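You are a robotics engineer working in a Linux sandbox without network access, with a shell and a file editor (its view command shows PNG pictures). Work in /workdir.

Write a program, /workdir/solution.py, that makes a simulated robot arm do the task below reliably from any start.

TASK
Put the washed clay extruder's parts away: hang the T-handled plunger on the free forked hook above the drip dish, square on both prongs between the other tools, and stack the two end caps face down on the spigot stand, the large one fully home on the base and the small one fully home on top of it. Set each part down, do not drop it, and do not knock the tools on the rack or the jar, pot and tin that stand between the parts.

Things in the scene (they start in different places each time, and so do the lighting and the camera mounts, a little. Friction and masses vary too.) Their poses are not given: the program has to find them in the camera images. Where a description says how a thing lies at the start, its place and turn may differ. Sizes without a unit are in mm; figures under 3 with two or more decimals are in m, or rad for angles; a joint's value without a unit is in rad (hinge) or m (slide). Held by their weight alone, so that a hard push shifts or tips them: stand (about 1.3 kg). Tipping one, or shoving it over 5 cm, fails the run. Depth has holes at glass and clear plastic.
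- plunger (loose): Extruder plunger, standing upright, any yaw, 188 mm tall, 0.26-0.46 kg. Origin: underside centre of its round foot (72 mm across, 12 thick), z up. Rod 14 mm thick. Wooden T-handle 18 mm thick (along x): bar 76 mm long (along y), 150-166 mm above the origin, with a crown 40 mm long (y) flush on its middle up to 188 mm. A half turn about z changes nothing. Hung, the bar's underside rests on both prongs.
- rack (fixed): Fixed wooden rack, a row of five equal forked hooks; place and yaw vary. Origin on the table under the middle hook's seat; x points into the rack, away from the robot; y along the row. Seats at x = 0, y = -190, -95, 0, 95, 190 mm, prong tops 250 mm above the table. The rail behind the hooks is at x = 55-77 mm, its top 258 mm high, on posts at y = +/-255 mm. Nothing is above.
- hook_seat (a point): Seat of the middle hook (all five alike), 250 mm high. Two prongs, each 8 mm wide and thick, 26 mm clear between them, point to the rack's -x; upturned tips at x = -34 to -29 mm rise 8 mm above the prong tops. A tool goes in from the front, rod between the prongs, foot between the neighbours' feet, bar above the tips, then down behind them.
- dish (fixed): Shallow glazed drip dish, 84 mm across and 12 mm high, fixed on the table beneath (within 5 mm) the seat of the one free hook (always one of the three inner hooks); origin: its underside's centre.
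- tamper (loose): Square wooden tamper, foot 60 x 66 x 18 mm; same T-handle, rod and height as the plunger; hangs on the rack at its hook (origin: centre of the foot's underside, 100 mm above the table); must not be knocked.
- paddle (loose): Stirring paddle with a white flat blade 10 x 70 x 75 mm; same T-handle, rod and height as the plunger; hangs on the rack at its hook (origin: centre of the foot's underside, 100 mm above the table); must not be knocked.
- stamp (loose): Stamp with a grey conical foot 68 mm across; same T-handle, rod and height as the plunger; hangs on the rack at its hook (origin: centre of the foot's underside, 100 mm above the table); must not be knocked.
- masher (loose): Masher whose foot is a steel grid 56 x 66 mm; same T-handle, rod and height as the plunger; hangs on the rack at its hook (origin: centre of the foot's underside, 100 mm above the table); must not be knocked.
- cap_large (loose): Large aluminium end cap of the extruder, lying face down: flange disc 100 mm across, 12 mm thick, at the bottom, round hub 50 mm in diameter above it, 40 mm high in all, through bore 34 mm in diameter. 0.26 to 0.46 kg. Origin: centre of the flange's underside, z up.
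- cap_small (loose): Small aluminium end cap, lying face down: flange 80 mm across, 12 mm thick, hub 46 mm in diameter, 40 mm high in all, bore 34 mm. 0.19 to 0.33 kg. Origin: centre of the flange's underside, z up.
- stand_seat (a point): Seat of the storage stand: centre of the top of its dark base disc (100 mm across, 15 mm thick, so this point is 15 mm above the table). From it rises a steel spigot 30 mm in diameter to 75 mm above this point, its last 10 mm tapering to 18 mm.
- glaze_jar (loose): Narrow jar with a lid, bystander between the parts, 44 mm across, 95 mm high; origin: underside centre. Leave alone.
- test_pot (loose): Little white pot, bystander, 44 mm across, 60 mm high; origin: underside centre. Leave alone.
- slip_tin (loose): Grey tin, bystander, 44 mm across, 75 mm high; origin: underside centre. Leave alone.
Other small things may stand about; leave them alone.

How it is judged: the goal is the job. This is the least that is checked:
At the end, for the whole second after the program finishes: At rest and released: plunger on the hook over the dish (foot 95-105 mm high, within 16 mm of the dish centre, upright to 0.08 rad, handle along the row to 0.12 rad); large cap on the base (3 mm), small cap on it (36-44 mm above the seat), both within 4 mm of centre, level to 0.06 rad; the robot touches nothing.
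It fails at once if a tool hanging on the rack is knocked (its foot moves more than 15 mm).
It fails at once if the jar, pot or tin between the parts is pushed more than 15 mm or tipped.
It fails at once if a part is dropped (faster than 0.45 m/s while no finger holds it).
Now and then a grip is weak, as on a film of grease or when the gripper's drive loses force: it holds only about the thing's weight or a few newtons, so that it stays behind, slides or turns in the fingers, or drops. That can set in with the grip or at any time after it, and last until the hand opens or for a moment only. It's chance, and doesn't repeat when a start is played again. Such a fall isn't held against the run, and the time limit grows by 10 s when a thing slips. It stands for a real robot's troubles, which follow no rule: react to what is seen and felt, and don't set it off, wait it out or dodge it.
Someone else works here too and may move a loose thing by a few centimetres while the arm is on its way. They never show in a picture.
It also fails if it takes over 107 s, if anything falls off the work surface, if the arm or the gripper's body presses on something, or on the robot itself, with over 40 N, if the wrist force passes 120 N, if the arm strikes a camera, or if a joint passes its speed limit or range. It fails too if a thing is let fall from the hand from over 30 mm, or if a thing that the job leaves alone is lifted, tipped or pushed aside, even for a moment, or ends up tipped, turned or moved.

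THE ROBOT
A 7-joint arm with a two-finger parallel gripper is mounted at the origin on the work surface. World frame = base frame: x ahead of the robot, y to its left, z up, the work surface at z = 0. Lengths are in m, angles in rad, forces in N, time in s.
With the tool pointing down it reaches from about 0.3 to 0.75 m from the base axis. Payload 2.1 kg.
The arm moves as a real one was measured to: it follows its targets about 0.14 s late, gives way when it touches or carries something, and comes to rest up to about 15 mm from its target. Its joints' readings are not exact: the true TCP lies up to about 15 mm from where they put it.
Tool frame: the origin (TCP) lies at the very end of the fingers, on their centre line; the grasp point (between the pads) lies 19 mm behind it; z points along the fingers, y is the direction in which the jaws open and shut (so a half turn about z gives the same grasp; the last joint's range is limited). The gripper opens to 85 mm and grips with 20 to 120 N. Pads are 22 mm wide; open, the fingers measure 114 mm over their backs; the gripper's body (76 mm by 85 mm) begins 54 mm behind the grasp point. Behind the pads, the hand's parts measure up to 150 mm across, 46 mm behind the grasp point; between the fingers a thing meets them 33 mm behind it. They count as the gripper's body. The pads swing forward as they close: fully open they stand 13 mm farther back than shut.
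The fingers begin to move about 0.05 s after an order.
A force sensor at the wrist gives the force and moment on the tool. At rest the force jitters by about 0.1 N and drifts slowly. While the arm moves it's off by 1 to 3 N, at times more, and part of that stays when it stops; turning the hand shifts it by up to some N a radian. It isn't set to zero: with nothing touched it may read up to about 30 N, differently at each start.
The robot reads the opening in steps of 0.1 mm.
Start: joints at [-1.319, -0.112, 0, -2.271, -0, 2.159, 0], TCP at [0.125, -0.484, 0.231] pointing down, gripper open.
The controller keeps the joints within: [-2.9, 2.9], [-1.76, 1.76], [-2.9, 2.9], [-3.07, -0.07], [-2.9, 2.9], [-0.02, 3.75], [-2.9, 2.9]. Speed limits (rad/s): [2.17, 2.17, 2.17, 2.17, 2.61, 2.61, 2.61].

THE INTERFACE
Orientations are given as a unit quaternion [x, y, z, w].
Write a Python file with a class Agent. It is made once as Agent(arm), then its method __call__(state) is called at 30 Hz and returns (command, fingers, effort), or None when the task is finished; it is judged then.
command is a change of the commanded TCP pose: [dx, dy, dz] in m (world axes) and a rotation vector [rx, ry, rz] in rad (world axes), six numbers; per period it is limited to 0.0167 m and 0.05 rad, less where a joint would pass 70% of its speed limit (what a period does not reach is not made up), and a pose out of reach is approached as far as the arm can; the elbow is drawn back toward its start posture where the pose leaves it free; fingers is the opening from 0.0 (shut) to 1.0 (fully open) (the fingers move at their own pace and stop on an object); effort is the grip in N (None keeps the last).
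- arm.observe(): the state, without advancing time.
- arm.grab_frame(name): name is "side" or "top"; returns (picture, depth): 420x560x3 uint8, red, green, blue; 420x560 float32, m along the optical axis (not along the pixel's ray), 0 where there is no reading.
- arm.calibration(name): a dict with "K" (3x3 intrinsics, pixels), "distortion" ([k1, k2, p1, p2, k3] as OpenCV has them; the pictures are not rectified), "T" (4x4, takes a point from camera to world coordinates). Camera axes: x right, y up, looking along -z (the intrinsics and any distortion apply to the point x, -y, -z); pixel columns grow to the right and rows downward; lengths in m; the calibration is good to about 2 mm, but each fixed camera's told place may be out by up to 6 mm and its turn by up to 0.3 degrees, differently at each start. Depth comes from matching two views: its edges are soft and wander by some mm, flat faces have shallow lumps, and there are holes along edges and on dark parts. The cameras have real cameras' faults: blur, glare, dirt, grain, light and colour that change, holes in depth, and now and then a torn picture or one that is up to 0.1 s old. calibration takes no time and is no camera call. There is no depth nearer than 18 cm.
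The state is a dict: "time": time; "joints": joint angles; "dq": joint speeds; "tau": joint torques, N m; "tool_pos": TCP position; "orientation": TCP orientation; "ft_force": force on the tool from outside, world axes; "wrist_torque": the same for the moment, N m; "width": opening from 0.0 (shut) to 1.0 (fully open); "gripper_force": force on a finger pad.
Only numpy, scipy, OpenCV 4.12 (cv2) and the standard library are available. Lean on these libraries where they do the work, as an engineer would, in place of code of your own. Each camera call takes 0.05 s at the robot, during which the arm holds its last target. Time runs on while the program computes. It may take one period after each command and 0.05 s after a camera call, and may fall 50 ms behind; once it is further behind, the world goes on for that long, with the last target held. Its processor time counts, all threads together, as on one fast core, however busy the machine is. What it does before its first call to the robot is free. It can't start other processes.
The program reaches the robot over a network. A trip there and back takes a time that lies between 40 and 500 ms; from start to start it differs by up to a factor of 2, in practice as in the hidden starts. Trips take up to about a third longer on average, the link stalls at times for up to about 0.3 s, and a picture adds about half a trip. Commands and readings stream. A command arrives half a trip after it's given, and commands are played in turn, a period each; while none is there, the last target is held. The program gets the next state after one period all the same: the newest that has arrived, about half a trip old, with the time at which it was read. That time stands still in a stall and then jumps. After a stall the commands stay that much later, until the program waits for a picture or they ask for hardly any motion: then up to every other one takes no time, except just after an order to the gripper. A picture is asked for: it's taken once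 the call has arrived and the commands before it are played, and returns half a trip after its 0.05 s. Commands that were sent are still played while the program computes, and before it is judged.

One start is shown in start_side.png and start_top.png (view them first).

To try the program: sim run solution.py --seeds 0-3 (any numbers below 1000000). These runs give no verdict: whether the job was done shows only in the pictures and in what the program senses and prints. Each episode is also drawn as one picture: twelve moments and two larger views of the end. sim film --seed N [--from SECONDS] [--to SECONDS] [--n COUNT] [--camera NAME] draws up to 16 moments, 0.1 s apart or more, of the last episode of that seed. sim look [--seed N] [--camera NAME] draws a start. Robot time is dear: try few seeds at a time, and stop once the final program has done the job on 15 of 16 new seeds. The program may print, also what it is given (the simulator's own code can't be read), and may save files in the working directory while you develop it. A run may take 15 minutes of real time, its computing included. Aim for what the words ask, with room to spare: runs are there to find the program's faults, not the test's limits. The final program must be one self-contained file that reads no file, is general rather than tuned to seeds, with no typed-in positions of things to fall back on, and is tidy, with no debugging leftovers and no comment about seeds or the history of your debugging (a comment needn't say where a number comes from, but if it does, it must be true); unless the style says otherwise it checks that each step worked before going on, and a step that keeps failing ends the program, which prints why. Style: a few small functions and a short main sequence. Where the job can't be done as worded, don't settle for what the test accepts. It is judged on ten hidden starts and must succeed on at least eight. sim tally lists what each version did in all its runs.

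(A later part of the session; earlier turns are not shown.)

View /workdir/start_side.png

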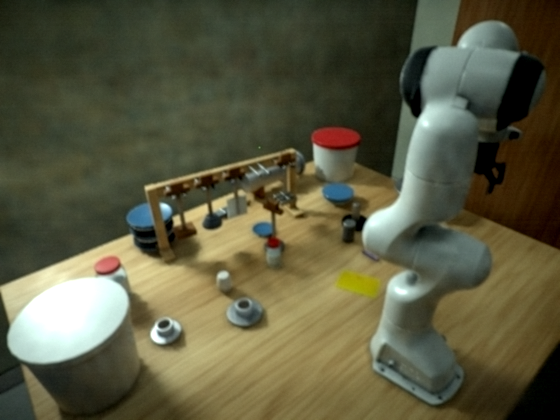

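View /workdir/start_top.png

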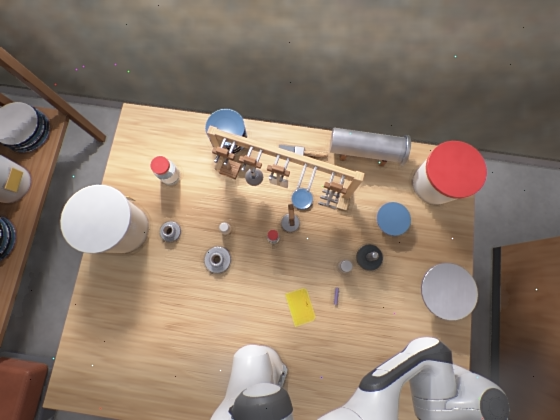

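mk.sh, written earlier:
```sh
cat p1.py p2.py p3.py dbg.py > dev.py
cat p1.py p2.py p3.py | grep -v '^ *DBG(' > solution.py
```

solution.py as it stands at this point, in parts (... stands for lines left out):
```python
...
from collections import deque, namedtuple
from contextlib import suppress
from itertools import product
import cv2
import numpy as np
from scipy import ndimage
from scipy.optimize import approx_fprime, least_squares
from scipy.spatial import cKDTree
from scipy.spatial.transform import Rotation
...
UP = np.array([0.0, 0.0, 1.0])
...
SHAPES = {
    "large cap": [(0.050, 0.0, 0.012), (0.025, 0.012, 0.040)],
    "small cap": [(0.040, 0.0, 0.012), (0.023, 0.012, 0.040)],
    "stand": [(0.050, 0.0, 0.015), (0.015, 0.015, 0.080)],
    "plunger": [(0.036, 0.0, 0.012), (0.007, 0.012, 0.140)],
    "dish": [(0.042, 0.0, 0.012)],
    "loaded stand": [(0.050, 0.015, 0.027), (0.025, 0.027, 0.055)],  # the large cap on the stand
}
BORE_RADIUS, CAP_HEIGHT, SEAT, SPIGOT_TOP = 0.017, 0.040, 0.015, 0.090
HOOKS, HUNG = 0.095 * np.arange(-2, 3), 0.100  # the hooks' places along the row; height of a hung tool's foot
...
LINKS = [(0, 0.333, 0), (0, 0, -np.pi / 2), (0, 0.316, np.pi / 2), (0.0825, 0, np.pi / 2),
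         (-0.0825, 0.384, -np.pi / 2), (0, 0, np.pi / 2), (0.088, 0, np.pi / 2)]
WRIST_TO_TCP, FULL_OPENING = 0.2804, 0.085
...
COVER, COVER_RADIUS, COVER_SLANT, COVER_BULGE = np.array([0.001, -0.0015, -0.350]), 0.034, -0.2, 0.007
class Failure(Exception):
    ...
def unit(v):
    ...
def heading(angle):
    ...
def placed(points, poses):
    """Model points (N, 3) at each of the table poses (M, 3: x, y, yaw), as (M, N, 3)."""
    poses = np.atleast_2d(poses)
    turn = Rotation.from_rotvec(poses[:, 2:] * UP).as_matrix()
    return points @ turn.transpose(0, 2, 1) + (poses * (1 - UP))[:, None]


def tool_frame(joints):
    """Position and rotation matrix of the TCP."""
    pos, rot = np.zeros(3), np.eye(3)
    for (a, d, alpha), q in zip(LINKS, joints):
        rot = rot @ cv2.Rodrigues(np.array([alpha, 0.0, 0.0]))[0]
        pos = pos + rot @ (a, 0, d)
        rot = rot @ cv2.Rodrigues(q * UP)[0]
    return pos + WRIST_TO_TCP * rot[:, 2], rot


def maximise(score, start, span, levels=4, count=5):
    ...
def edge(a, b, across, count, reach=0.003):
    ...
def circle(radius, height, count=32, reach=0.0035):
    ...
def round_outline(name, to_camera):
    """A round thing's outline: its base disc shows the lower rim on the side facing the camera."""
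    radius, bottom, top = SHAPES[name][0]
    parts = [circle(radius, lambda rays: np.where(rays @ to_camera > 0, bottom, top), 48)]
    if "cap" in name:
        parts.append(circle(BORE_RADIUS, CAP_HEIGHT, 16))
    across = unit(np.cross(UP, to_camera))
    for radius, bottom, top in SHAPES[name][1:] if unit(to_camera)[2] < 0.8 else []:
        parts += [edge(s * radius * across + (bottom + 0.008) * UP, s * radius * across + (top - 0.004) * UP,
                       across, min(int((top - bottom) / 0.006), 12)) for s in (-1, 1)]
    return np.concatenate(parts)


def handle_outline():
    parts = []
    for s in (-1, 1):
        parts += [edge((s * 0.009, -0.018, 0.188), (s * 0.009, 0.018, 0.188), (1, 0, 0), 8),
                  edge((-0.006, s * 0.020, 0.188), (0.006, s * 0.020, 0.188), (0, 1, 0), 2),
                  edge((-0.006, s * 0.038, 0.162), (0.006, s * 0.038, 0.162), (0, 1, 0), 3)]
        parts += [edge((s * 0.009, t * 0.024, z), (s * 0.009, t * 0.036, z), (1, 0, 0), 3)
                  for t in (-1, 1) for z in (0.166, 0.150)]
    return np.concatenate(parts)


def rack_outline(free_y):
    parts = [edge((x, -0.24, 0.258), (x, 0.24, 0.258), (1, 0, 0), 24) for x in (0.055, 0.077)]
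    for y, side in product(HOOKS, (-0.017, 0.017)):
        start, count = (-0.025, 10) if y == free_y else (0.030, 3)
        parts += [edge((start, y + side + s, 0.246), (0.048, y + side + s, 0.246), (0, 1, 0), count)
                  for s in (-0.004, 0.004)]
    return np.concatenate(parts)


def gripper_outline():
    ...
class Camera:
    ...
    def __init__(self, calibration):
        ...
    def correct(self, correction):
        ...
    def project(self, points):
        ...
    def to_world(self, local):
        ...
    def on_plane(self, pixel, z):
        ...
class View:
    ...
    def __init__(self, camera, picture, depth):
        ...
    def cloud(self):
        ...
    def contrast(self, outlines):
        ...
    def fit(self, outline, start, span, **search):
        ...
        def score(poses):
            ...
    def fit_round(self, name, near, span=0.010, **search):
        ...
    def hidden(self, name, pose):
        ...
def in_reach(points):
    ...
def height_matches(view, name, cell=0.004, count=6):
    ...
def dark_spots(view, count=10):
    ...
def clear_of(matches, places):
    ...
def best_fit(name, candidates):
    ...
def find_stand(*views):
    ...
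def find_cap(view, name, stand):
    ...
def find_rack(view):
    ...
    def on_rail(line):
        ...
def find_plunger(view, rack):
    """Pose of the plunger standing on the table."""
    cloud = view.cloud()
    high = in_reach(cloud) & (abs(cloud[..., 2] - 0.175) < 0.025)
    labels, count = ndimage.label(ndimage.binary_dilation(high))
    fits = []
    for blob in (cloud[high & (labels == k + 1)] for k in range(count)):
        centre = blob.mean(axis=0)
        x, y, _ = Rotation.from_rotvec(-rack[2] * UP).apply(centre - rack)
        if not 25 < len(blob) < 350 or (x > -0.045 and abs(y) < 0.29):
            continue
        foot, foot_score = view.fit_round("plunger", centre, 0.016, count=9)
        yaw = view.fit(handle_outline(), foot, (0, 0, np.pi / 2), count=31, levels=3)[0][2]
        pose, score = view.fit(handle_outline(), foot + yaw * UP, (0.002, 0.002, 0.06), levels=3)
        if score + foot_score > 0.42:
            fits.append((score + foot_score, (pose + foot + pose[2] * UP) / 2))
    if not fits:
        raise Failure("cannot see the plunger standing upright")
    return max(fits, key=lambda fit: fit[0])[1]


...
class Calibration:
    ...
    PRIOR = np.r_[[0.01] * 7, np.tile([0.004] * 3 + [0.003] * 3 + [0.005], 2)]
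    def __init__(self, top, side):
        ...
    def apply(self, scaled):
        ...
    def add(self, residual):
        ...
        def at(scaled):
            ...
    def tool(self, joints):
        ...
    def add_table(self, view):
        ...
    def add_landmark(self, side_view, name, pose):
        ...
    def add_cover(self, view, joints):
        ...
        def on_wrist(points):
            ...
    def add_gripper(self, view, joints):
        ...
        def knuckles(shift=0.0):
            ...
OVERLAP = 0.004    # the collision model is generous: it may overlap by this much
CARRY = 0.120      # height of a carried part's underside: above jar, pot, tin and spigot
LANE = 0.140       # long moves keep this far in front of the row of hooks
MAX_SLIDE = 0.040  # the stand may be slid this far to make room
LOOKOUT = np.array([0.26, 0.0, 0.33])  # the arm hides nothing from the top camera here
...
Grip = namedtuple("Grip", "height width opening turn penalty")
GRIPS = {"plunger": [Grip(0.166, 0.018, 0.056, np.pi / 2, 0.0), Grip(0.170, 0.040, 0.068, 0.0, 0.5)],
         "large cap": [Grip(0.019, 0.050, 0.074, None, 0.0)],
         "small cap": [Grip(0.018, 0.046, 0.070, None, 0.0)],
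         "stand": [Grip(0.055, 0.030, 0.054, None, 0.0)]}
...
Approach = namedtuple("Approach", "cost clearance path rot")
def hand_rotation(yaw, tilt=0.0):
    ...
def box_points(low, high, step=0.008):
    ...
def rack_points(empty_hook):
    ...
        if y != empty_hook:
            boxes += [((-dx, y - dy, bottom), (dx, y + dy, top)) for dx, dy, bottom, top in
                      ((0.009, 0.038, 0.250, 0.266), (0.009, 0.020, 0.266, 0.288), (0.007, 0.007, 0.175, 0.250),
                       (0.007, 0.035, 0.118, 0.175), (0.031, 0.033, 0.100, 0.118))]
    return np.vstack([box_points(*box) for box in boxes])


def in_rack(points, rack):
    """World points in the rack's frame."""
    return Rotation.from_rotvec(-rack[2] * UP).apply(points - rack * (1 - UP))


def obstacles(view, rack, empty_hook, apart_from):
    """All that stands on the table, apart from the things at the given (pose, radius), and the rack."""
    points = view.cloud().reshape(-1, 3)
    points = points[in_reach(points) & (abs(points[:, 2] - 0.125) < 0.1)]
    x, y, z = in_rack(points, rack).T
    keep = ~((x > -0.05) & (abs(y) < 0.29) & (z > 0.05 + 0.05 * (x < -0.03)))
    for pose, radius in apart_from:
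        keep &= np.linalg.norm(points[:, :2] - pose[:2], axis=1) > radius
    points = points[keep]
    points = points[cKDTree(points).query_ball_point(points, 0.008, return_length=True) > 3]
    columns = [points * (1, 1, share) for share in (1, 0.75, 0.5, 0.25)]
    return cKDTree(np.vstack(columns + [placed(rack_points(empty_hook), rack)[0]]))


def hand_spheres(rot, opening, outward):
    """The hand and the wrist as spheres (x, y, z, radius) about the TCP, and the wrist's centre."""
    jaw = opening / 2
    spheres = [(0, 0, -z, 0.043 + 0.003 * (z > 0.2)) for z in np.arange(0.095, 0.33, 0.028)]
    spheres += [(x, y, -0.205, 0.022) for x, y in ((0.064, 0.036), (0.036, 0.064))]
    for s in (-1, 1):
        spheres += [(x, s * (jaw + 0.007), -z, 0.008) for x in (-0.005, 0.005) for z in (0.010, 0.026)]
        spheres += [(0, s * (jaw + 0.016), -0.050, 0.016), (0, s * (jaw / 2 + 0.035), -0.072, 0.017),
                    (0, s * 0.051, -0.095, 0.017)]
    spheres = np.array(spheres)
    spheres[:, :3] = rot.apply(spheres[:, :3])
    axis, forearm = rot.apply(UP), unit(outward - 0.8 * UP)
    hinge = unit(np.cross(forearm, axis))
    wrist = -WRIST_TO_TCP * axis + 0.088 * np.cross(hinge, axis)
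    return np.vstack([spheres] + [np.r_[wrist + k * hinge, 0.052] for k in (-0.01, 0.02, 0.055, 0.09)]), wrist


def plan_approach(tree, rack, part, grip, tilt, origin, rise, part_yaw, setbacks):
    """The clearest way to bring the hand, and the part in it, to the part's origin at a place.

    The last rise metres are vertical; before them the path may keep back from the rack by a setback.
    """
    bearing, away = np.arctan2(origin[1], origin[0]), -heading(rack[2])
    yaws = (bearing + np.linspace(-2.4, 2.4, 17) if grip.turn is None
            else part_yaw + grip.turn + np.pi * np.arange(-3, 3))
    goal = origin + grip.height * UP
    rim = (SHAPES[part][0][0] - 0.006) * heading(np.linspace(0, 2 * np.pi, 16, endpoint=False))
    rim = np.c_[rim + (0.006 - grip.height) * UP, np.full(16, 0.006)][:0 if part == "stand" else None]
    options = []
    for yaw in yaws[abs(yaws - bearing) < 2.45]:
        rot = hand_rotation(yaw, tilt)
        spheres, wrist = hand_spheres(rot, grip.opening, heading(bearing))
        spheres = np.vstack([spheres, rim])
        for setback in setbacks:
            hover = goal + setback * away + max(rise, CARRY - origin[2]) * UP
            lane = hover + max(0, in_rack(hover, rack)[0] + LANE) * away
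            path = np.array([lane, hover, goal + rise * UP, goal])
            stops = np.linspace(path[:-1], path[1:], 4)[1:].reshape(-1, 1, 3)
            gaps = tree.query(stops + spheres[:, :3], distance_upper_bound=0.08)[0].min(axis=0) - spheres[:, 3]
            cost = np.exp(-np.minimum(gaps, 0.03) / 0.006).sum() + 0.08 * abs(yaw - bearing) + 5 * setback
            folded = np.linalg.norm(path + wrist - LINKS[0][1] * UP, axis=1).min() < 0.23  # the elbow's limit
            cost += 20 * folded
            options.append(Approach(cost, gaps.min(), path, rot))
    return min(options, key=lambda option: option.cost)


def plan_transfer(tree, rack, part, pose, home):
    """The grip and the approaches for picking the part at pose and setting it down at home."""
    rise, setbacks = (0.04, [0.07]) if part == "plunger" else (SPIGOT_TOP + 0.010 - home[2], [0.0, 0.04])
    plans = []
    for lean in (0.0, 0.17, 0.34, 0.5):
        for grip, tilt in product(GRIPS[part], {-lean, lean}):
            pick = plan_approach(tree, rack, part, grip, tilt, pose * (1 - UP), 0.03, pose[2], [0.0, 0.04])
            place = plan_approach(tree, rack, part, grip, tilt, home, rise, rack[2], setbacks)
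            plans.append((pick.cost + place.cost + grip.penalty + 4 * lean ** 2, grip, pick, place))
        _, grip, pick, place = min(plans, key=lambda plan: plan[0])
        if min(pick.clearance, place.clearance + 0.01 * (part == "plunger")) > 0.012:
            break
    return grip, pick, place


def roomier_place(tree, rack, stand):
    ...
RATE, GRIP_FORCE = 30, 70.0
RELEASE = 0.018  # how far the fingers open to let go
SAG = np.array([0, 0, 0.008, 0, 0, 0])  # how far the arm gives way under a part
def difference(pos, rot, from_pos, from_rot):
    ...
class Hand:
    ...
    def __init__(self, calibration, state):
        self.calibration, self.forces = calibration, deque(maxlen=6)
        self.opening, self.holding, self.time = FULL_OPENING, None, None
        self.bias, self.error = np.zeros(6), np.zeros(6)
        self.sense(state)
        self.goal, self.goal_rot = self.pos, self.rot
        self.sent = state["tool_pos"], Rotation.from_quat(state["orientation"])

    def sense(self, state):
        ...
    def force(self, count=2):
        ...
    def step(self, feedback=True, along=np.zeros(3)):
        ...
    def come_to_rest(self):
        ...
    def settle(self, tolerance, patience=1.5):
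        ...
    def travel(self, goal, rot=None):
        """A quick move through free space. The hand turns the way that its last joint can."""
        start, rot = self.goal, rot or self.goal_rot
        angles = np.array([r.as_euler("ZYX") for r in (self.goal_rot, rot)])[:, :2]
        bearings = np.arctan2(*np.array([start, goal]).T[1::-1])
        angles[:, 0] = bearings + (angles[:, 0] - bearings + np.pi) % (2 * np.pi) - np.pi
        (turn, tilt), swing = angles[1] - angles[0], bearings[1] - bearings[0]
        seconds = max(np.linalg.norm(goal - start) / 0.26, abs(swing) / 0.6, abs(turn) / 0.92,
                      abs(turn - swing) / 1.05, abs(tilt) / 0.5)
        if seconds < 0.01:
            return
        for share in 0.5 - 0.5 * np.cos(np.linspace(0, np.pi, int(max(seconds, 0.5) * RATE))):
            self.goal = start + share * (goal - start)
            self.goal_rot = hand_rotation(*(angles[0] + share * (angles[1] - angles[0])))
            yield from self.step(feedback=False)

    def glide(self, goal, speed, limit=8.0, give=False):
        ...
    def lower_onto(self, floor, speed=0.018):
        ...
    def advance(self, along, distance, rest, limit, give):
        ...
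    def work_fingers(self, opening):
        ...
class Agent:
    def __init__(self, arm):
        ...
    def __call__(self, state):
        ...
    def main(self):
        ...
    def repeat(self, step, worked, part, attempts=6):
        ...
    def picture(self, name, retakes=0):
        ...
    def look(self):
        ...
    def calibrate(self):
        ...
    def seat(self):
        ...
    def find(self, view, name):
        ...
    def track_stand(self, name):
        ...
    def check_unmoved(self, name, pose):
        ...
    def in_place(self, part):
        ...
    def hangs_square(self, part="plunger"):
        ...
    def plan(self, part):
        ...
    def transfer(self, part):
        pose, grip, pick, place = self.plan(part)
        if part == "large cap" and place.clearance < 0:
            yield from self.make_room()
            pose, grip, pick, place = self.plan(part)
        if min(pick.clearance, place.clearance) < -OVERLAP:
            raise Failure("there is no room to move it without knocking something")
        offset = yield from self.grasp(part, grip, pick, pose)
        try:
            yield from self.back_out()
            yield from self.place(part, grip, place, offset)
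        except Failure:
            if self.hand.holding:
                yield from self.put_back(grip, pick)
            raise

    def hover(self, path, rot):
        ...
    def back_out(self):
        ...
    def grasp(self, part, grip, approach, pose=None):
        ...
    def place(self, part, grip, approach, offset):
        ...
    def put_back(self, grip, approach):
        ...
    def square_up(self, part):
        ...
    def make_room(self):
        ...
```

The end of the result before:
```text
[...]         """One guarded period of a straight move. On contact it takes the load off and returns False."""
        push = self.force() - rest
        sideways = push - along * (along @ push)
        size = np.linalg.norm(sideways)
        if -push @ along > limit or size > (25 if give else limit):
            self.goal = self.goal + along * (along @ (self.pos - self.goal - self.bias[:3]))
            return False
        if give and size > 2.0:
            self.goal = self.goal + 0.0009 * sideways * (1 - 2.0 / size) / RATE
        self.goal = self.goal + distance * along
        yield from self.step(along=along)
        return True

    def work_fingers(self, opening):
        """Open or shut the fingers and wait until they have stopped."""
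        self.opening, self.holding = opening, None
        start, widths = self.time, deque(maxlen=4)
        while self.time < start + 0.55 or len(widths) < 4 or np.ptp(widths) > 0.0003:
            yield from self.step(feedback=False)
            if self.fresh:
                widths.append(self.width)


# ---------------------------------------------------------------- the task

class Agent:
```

```bash
cd /workdir; python3 - <<'E'
s2=open('p2.py').read(); s=open('p1.py').read()
a=s2.index("def in_rack("); b=s2.index("def obstacles("); f=s2[a:b]; s2=s2[:a]+s2[b:]
s=s.replace("def tool_frame(",f+"def tool_frame(").replace("Rotation.from_rotvec(-rack[2] * UP).apply(centre - rack)","in_rack(centre, rack)")
s=s.replace('''    across = unit(np.cross(UP, to_camera))
    for radius, bottom, top in SHAPES[name][1:] if unit(to_camera)[2] < 0.8 else []:
        parts += [edge(s * radius * across + (bottom + 0.008) * UP, s * radius * across + (top - 0.004) * UP,
                       across, min(int((top - bottom) / 0.006), 12)) for s in (-1, 1)]
''','''    if unit(to_camera)[2] < 0.8:  # seen from the side, the hub, spigot or rod shows its flanks
        across = unit(np.cross(UP, to_camera))
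        for (radius, bottom, top), s in product(SHAPES[name][1:], (-1, 1)):
            parts.append(edge(s * radius * across + (bottom + 0.008) * UP, s * radius * across + (top - 0.004) * UP,
                              across, min(int((top - bottom) / 0.006), 12)))
''')
s=s.replace("def handle_outline():\n",'def handle_outline():\n    """The crown and the bar of a T-handle, about the tool\'s origin."""\n').replace("def rack_outline(free_y):\n",'def rack_outline(free_y):\n    """The rail and the prongs; only the free hook shows their whole length."""\n')
s2=s2.replace('''    rim = np.c_[rim + (0.006 - grip.height) * UP, np.full(16, 0.006)][:0 if part == "stand" else None]
''','''    rim = np.c_[rim + (0.006 - grip.height) * UP, np.full(16, 0.006)]
''').replace('''        spheres = np.vstack([spheres, rim])
''','''        if part != "stand":  # the stand is never lifted
            spheres = np.vstack([spheres, rim])
''').replace('place.clearance + 0.01 * (part == "plunger"))','place.clearance)')
s2=s2.replace('''    spheres = [(0, 0, -z, 0.043 + 0.003 * (z > 0.2)) for z in np.arange(0.095, 0.33, 0.028)]
    spheres += [(x, y, -0.205, 0.022) for x, y in ((0.064, 0.036), (0.036, 0.064))]
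    for s in (-1, 1):
''','''    spheres = [(0, 0, -z, 0.043 + 0.003 * (z > 0.2)) for z in np.arange(0.095, 0.33, 0.028)]  # body and last link
    spheres += [(x, y, -0.205, 0.022) for x, y in ((0.064, 0.036), (0.036, 0.064))]  # the last link's bracket
    for s in (-1, 1):  # fingers and their linkages
''')
open('p1.py','w').write(s); open('p2.py','w').write(s2)
s=open('p3.py').read()
s=s.replace("self.goal, rot or self.goal_rot","self.goal, self.goal_rot if rot is None else rot")
s=s.replace('''        self.opening, self.holding, self.time = FULL_OPENING, None, None
''','''        self.opening, self.time = FULL_OPENING, None
        self.holding = None  # the width of what is held
''')
open('p3.py','w').write(s)
E
sh mk.sh; awk 'length>120' solution.py; grep -c DBG solution.py; sim run solution.py --seeds 100-107
```

```text
0
seed 100: ran (61.85 s, 1.64 s of it while the program computed)
  peaks (forces smoothed over 0.04 s; joint_speed as a share of its limit): {'wrist_N': 10.37, 'joint_speed': 0.69}
  printed:
    All three parts are put away.
seed 101: ran (91.17 s, 1.87 s of it while the program computed)
  peaks (forces smoothed over 0.04 s; joint_speed as a share of its limit): {'wrist_N': 11.32, 'joint_speed': 0.68}
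  printed:
    72 s, small cap: the part slipped out of the fingers.
    All three parts are put away.
seed 102: ran (81.66 s, 1.75 s of it while the program computed)
  peaks (forces smoothed over 0.04 s; joint_speed as a share of its limit): {'wrist_N': 10.64, 'joint_speed': 0.66}; upsets: ['plunger was moved 26 mm at 15.1 s']
  printed:
    20 s, plunger: the plunger has been moved.
    All three parts are put away.
seed 103: ran (71.4 s, 1.77 s of it while the program computed)
  peaks (forces smoothed over 0.04 s; joint_speed as a share of its limit): {'wrist_N': 9.06, 'joint_speed': 0.67}; upsets: ['plunger was moved 18 mm at 4.5 s']
  printed:
    All three parts are put away.
seed 104: ran (64.08 s, 2.25 s of it while the program computed)
  peaks (forces smoothed over 0.04 s; joint_speed as a share of its limit): {'wrist_N': 11.29, 'joint_speed': 0.66}
  printed:
    All three parts are put away.
seed 105: ran (72.73 s, 2.02 s of it while the program computed)
  peaks (forces smoothed over 0.04 s; joint_speed as a share of its limit): {'wrist_N': 11.46, 'joint_speed': 0.66}; upsets: ['plunger was moved 29 mm at 12.5 s']
  printed:
    17 s, plunger: the plunger has been moved.
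    All three parts are put away.
seed 106: ran (70.87 s, 2.18 s of it while the program computed)
  peaks (forces smoothed over 0.04 s; joint_speed as a share of its limit): {'wrist_N': 14.45, 'joint_speed': 0.67}
  printed:
    All three parts are put away.
seed 107: ran (70.89 s, 1.9 s of it while the program computed)
  peaks (forces smoothed over 0.04 s; joint_speed as a share of its limit): {'wrist_N': 11.15, 'joint_speed': 0.65}
  printed:
    All three parts are put away.
seed 100 drawn, picture: /workdir/pics/film_70_100.png
seed 101 drawn, picture: /workdir/pics/film_70_101.png
seed 102 drawn, picture: /workdir/pics/film_70_102.png
seed 103 drawn, picture: /workdir/pics/film_70_103.png
seed 104 drawn, picture: /workdir/pics/film_70_104.png
seed 105 drawn, picture: /workdir/pics/film_70_105.png
seed 106 drawn, picture: /workdir/pics/film_70_106.png
seed 107 drawn, picture: /workdir/pics/film_70_107.png
8 run
```

```bash
cd /workdir && md5sum solution.py && sim run solution.py --seeds 108-115 2>&1 | tail -80; sim tally | tail -20
```

```text
85a409734691f9bb8166d1fb1d4b97a6  solution.py
seed 108: ran (75.38 s, 2.32 s of it while the program computed)
  peaks (forces smoothed over 0.04 s; joint_speed as a share of its limit): {'wrist_N': 11.3, 'joint_speed': 0.7}; upsets: ['plunger was moved 27 mm at 12.8 s']
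  printed:
    17 s, plunger: the plunger has been moved.
    All three parts are put away.
seed 109: ran (80.7 s, 2.36 s of it while the program computed)
  peaks (forces smoothed over 0.04 s; joint_speed as a share of its limit): {'wrist_N': 13.24, 'joint_speed': 0.62}
  printed:
    42 s, large cap: the part slipped out of the fingers.
    All three parts are put away.
seed 110: ran (64.94 s, 2.0 s of it while the program computed)
  peaks (forces smoothed over 0.04 s; joint_speed as a share of its limit): {'wrist_N': 11.44, 'joint_speed': 0.64}
  printed:
    All three parts are put away.
seed 111: ran (81.94 s, 2.28 s of it while the program computed)
  peaks (forces smoothed over 0.04 s; joint_speed as a share of its limit): {'wrist_N': 10.45, 'joint_speed': 0.6}
  printed:
    All three parts are put away.
seed 112: ran (72.23 s, 3.18 s of it while the program computed)
  peaks (forces smoothed over 0.04 s; joint_speed as a share of its limit): {'wrist_N': 9.46, 'joint_speed': 0.64}
  printed:
    All three parts are put away.
seed 113: ran (66.71 s, 1.29 s of it while the program computed)
  peaks (forces smoothed over 0.04 s; joint_speed as a share of its limit): {'wrist_N': 13.15, 'joint_speed': 0.68}
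  printed:
    All three parts are put away.
seed 114: ran (66.58 s, 1.53 s of it while the program computed)
  peaks (forces smoothed over 0.04 s; joint_speed as a share of its limit): {'wrist_N': 9.43, 'joint_speed': 0.68}
  printed:
    All three parts are put away.
seed 115: ran (69.73 s, 2.04 s of it while the program computed)
  peaks (forces smoothed over 0.04 s; joint_speed as a share of its limit): {'wrist_N': 10.76, 'joint_speed': 0.66}
  printed:
    All three parts are put away.
seed 108 drawn, picture: /workdir/pics/film_78_108.png
seed 109 drawn, picture: /workdir/pics/film_78_109.png
seed 110 drawn, picture: /workdir/pics/film_78_110.png
seed 111 drawn, picture: /workdir/pics/film_78_111.png
seed 112 drawn, picture: /workdir/pics/film_78_112.png
seed 113 drawn, picture: /workdir/pics/film_78_113.png
seed 114 drawn, picture: /workdir/pics/film_78_114.png
seed 115 drawn, picture: /workdir/pics/film_78_115.png
8 run
versions 1-3: 29 runs
version 4, exp2.py: 1 runs, on seeds 0; peak wrist force 34 N, highest fall 0 mm, largest shift of a thing to be left alone 0 mm
version 5, exp3.py: 3 runs, on seeds 0-2; peak wrist force 3 N, highest fall 0 mm, largest shift of a thing to be left alone 0 mm
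version 6, dev.py: 1 runs, on seeds 2; peak wrist force 15 N, highest fall 0 mm, largest shift of a thing to be left alone 0 mm
version 7, dev_gt.py: 4 runs, on seeds 1-2,4,6; peak wrist force 18 N, highest fall 0 mm, largest shift of a thing to be left alone 0 mm
version 8, dev.py: 4 runs, on seeds 0-1,3,5; peak wrist force 28 N, highest fall 0 mm, largest shift of a thing to be left alone 0 mm
version 9, dev.py: 4 runs, on seeds 0,5,12,22; peak wrist force 14 N, highest fall 0 mm, largest shift of a thing to be left alone 0 mm
version 10, dev.py: 8 runs, on seeds 7,9,11,16,24,28-30; peak wrist force 12 N, highest fall 0 mm, largest shift of a thing to be left alone 0 mm
version 11, dev.py: 2 runs, on seeds 7,11; peak wrist force 11 N, highest fall 0 mm, largest shift of a thing to be left alone 0 mm
version 12, dev_i1.py: 1 runs, on seeds 4; peak wrist force 12 N, highest fall 0 mm, largest shift of a thing to be left alone 0 mm
version 13, dev_i2.py: 1 runs, on seeds 6; peak wrist force 22 N, highest fall 0 mm, largest shift of a thing to be left alone 0 mm
version 14, dev.py: 4 runs, on seeds 3,11,18,22; peak wrist force 14 N, highest fall 0 mm, largest shift of a thing to be left alone 0 mm
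version 15, solution.py as it stands: 16 runs, on seeds 100-115; peak wrist force 14 N, highest fall 0 mm, largest shift of a thing to be left alone 0 mm
```

```bash
cd /workdir && python3 -c "
import cv2,numpy as np
fs=[f'pics/film_70_{s}.png' for s in range(100,108)]+[f'pics/film_78_{s}.png' for s in range(108,116)]
for k in range(4):
    rows=[]
    for f in fs[4*k:4*k+4]:
        im=cv2.imread(f)[675:].copy()
        cv2.putText(im,f[-7:-4],(10,60),0,1,(0,0,255),2)
        rows.append(im)
    cv2.imwrite(f'pics/end{k}.png',np.vstack(rows))
"
```

View /workdir/pics/end0.png

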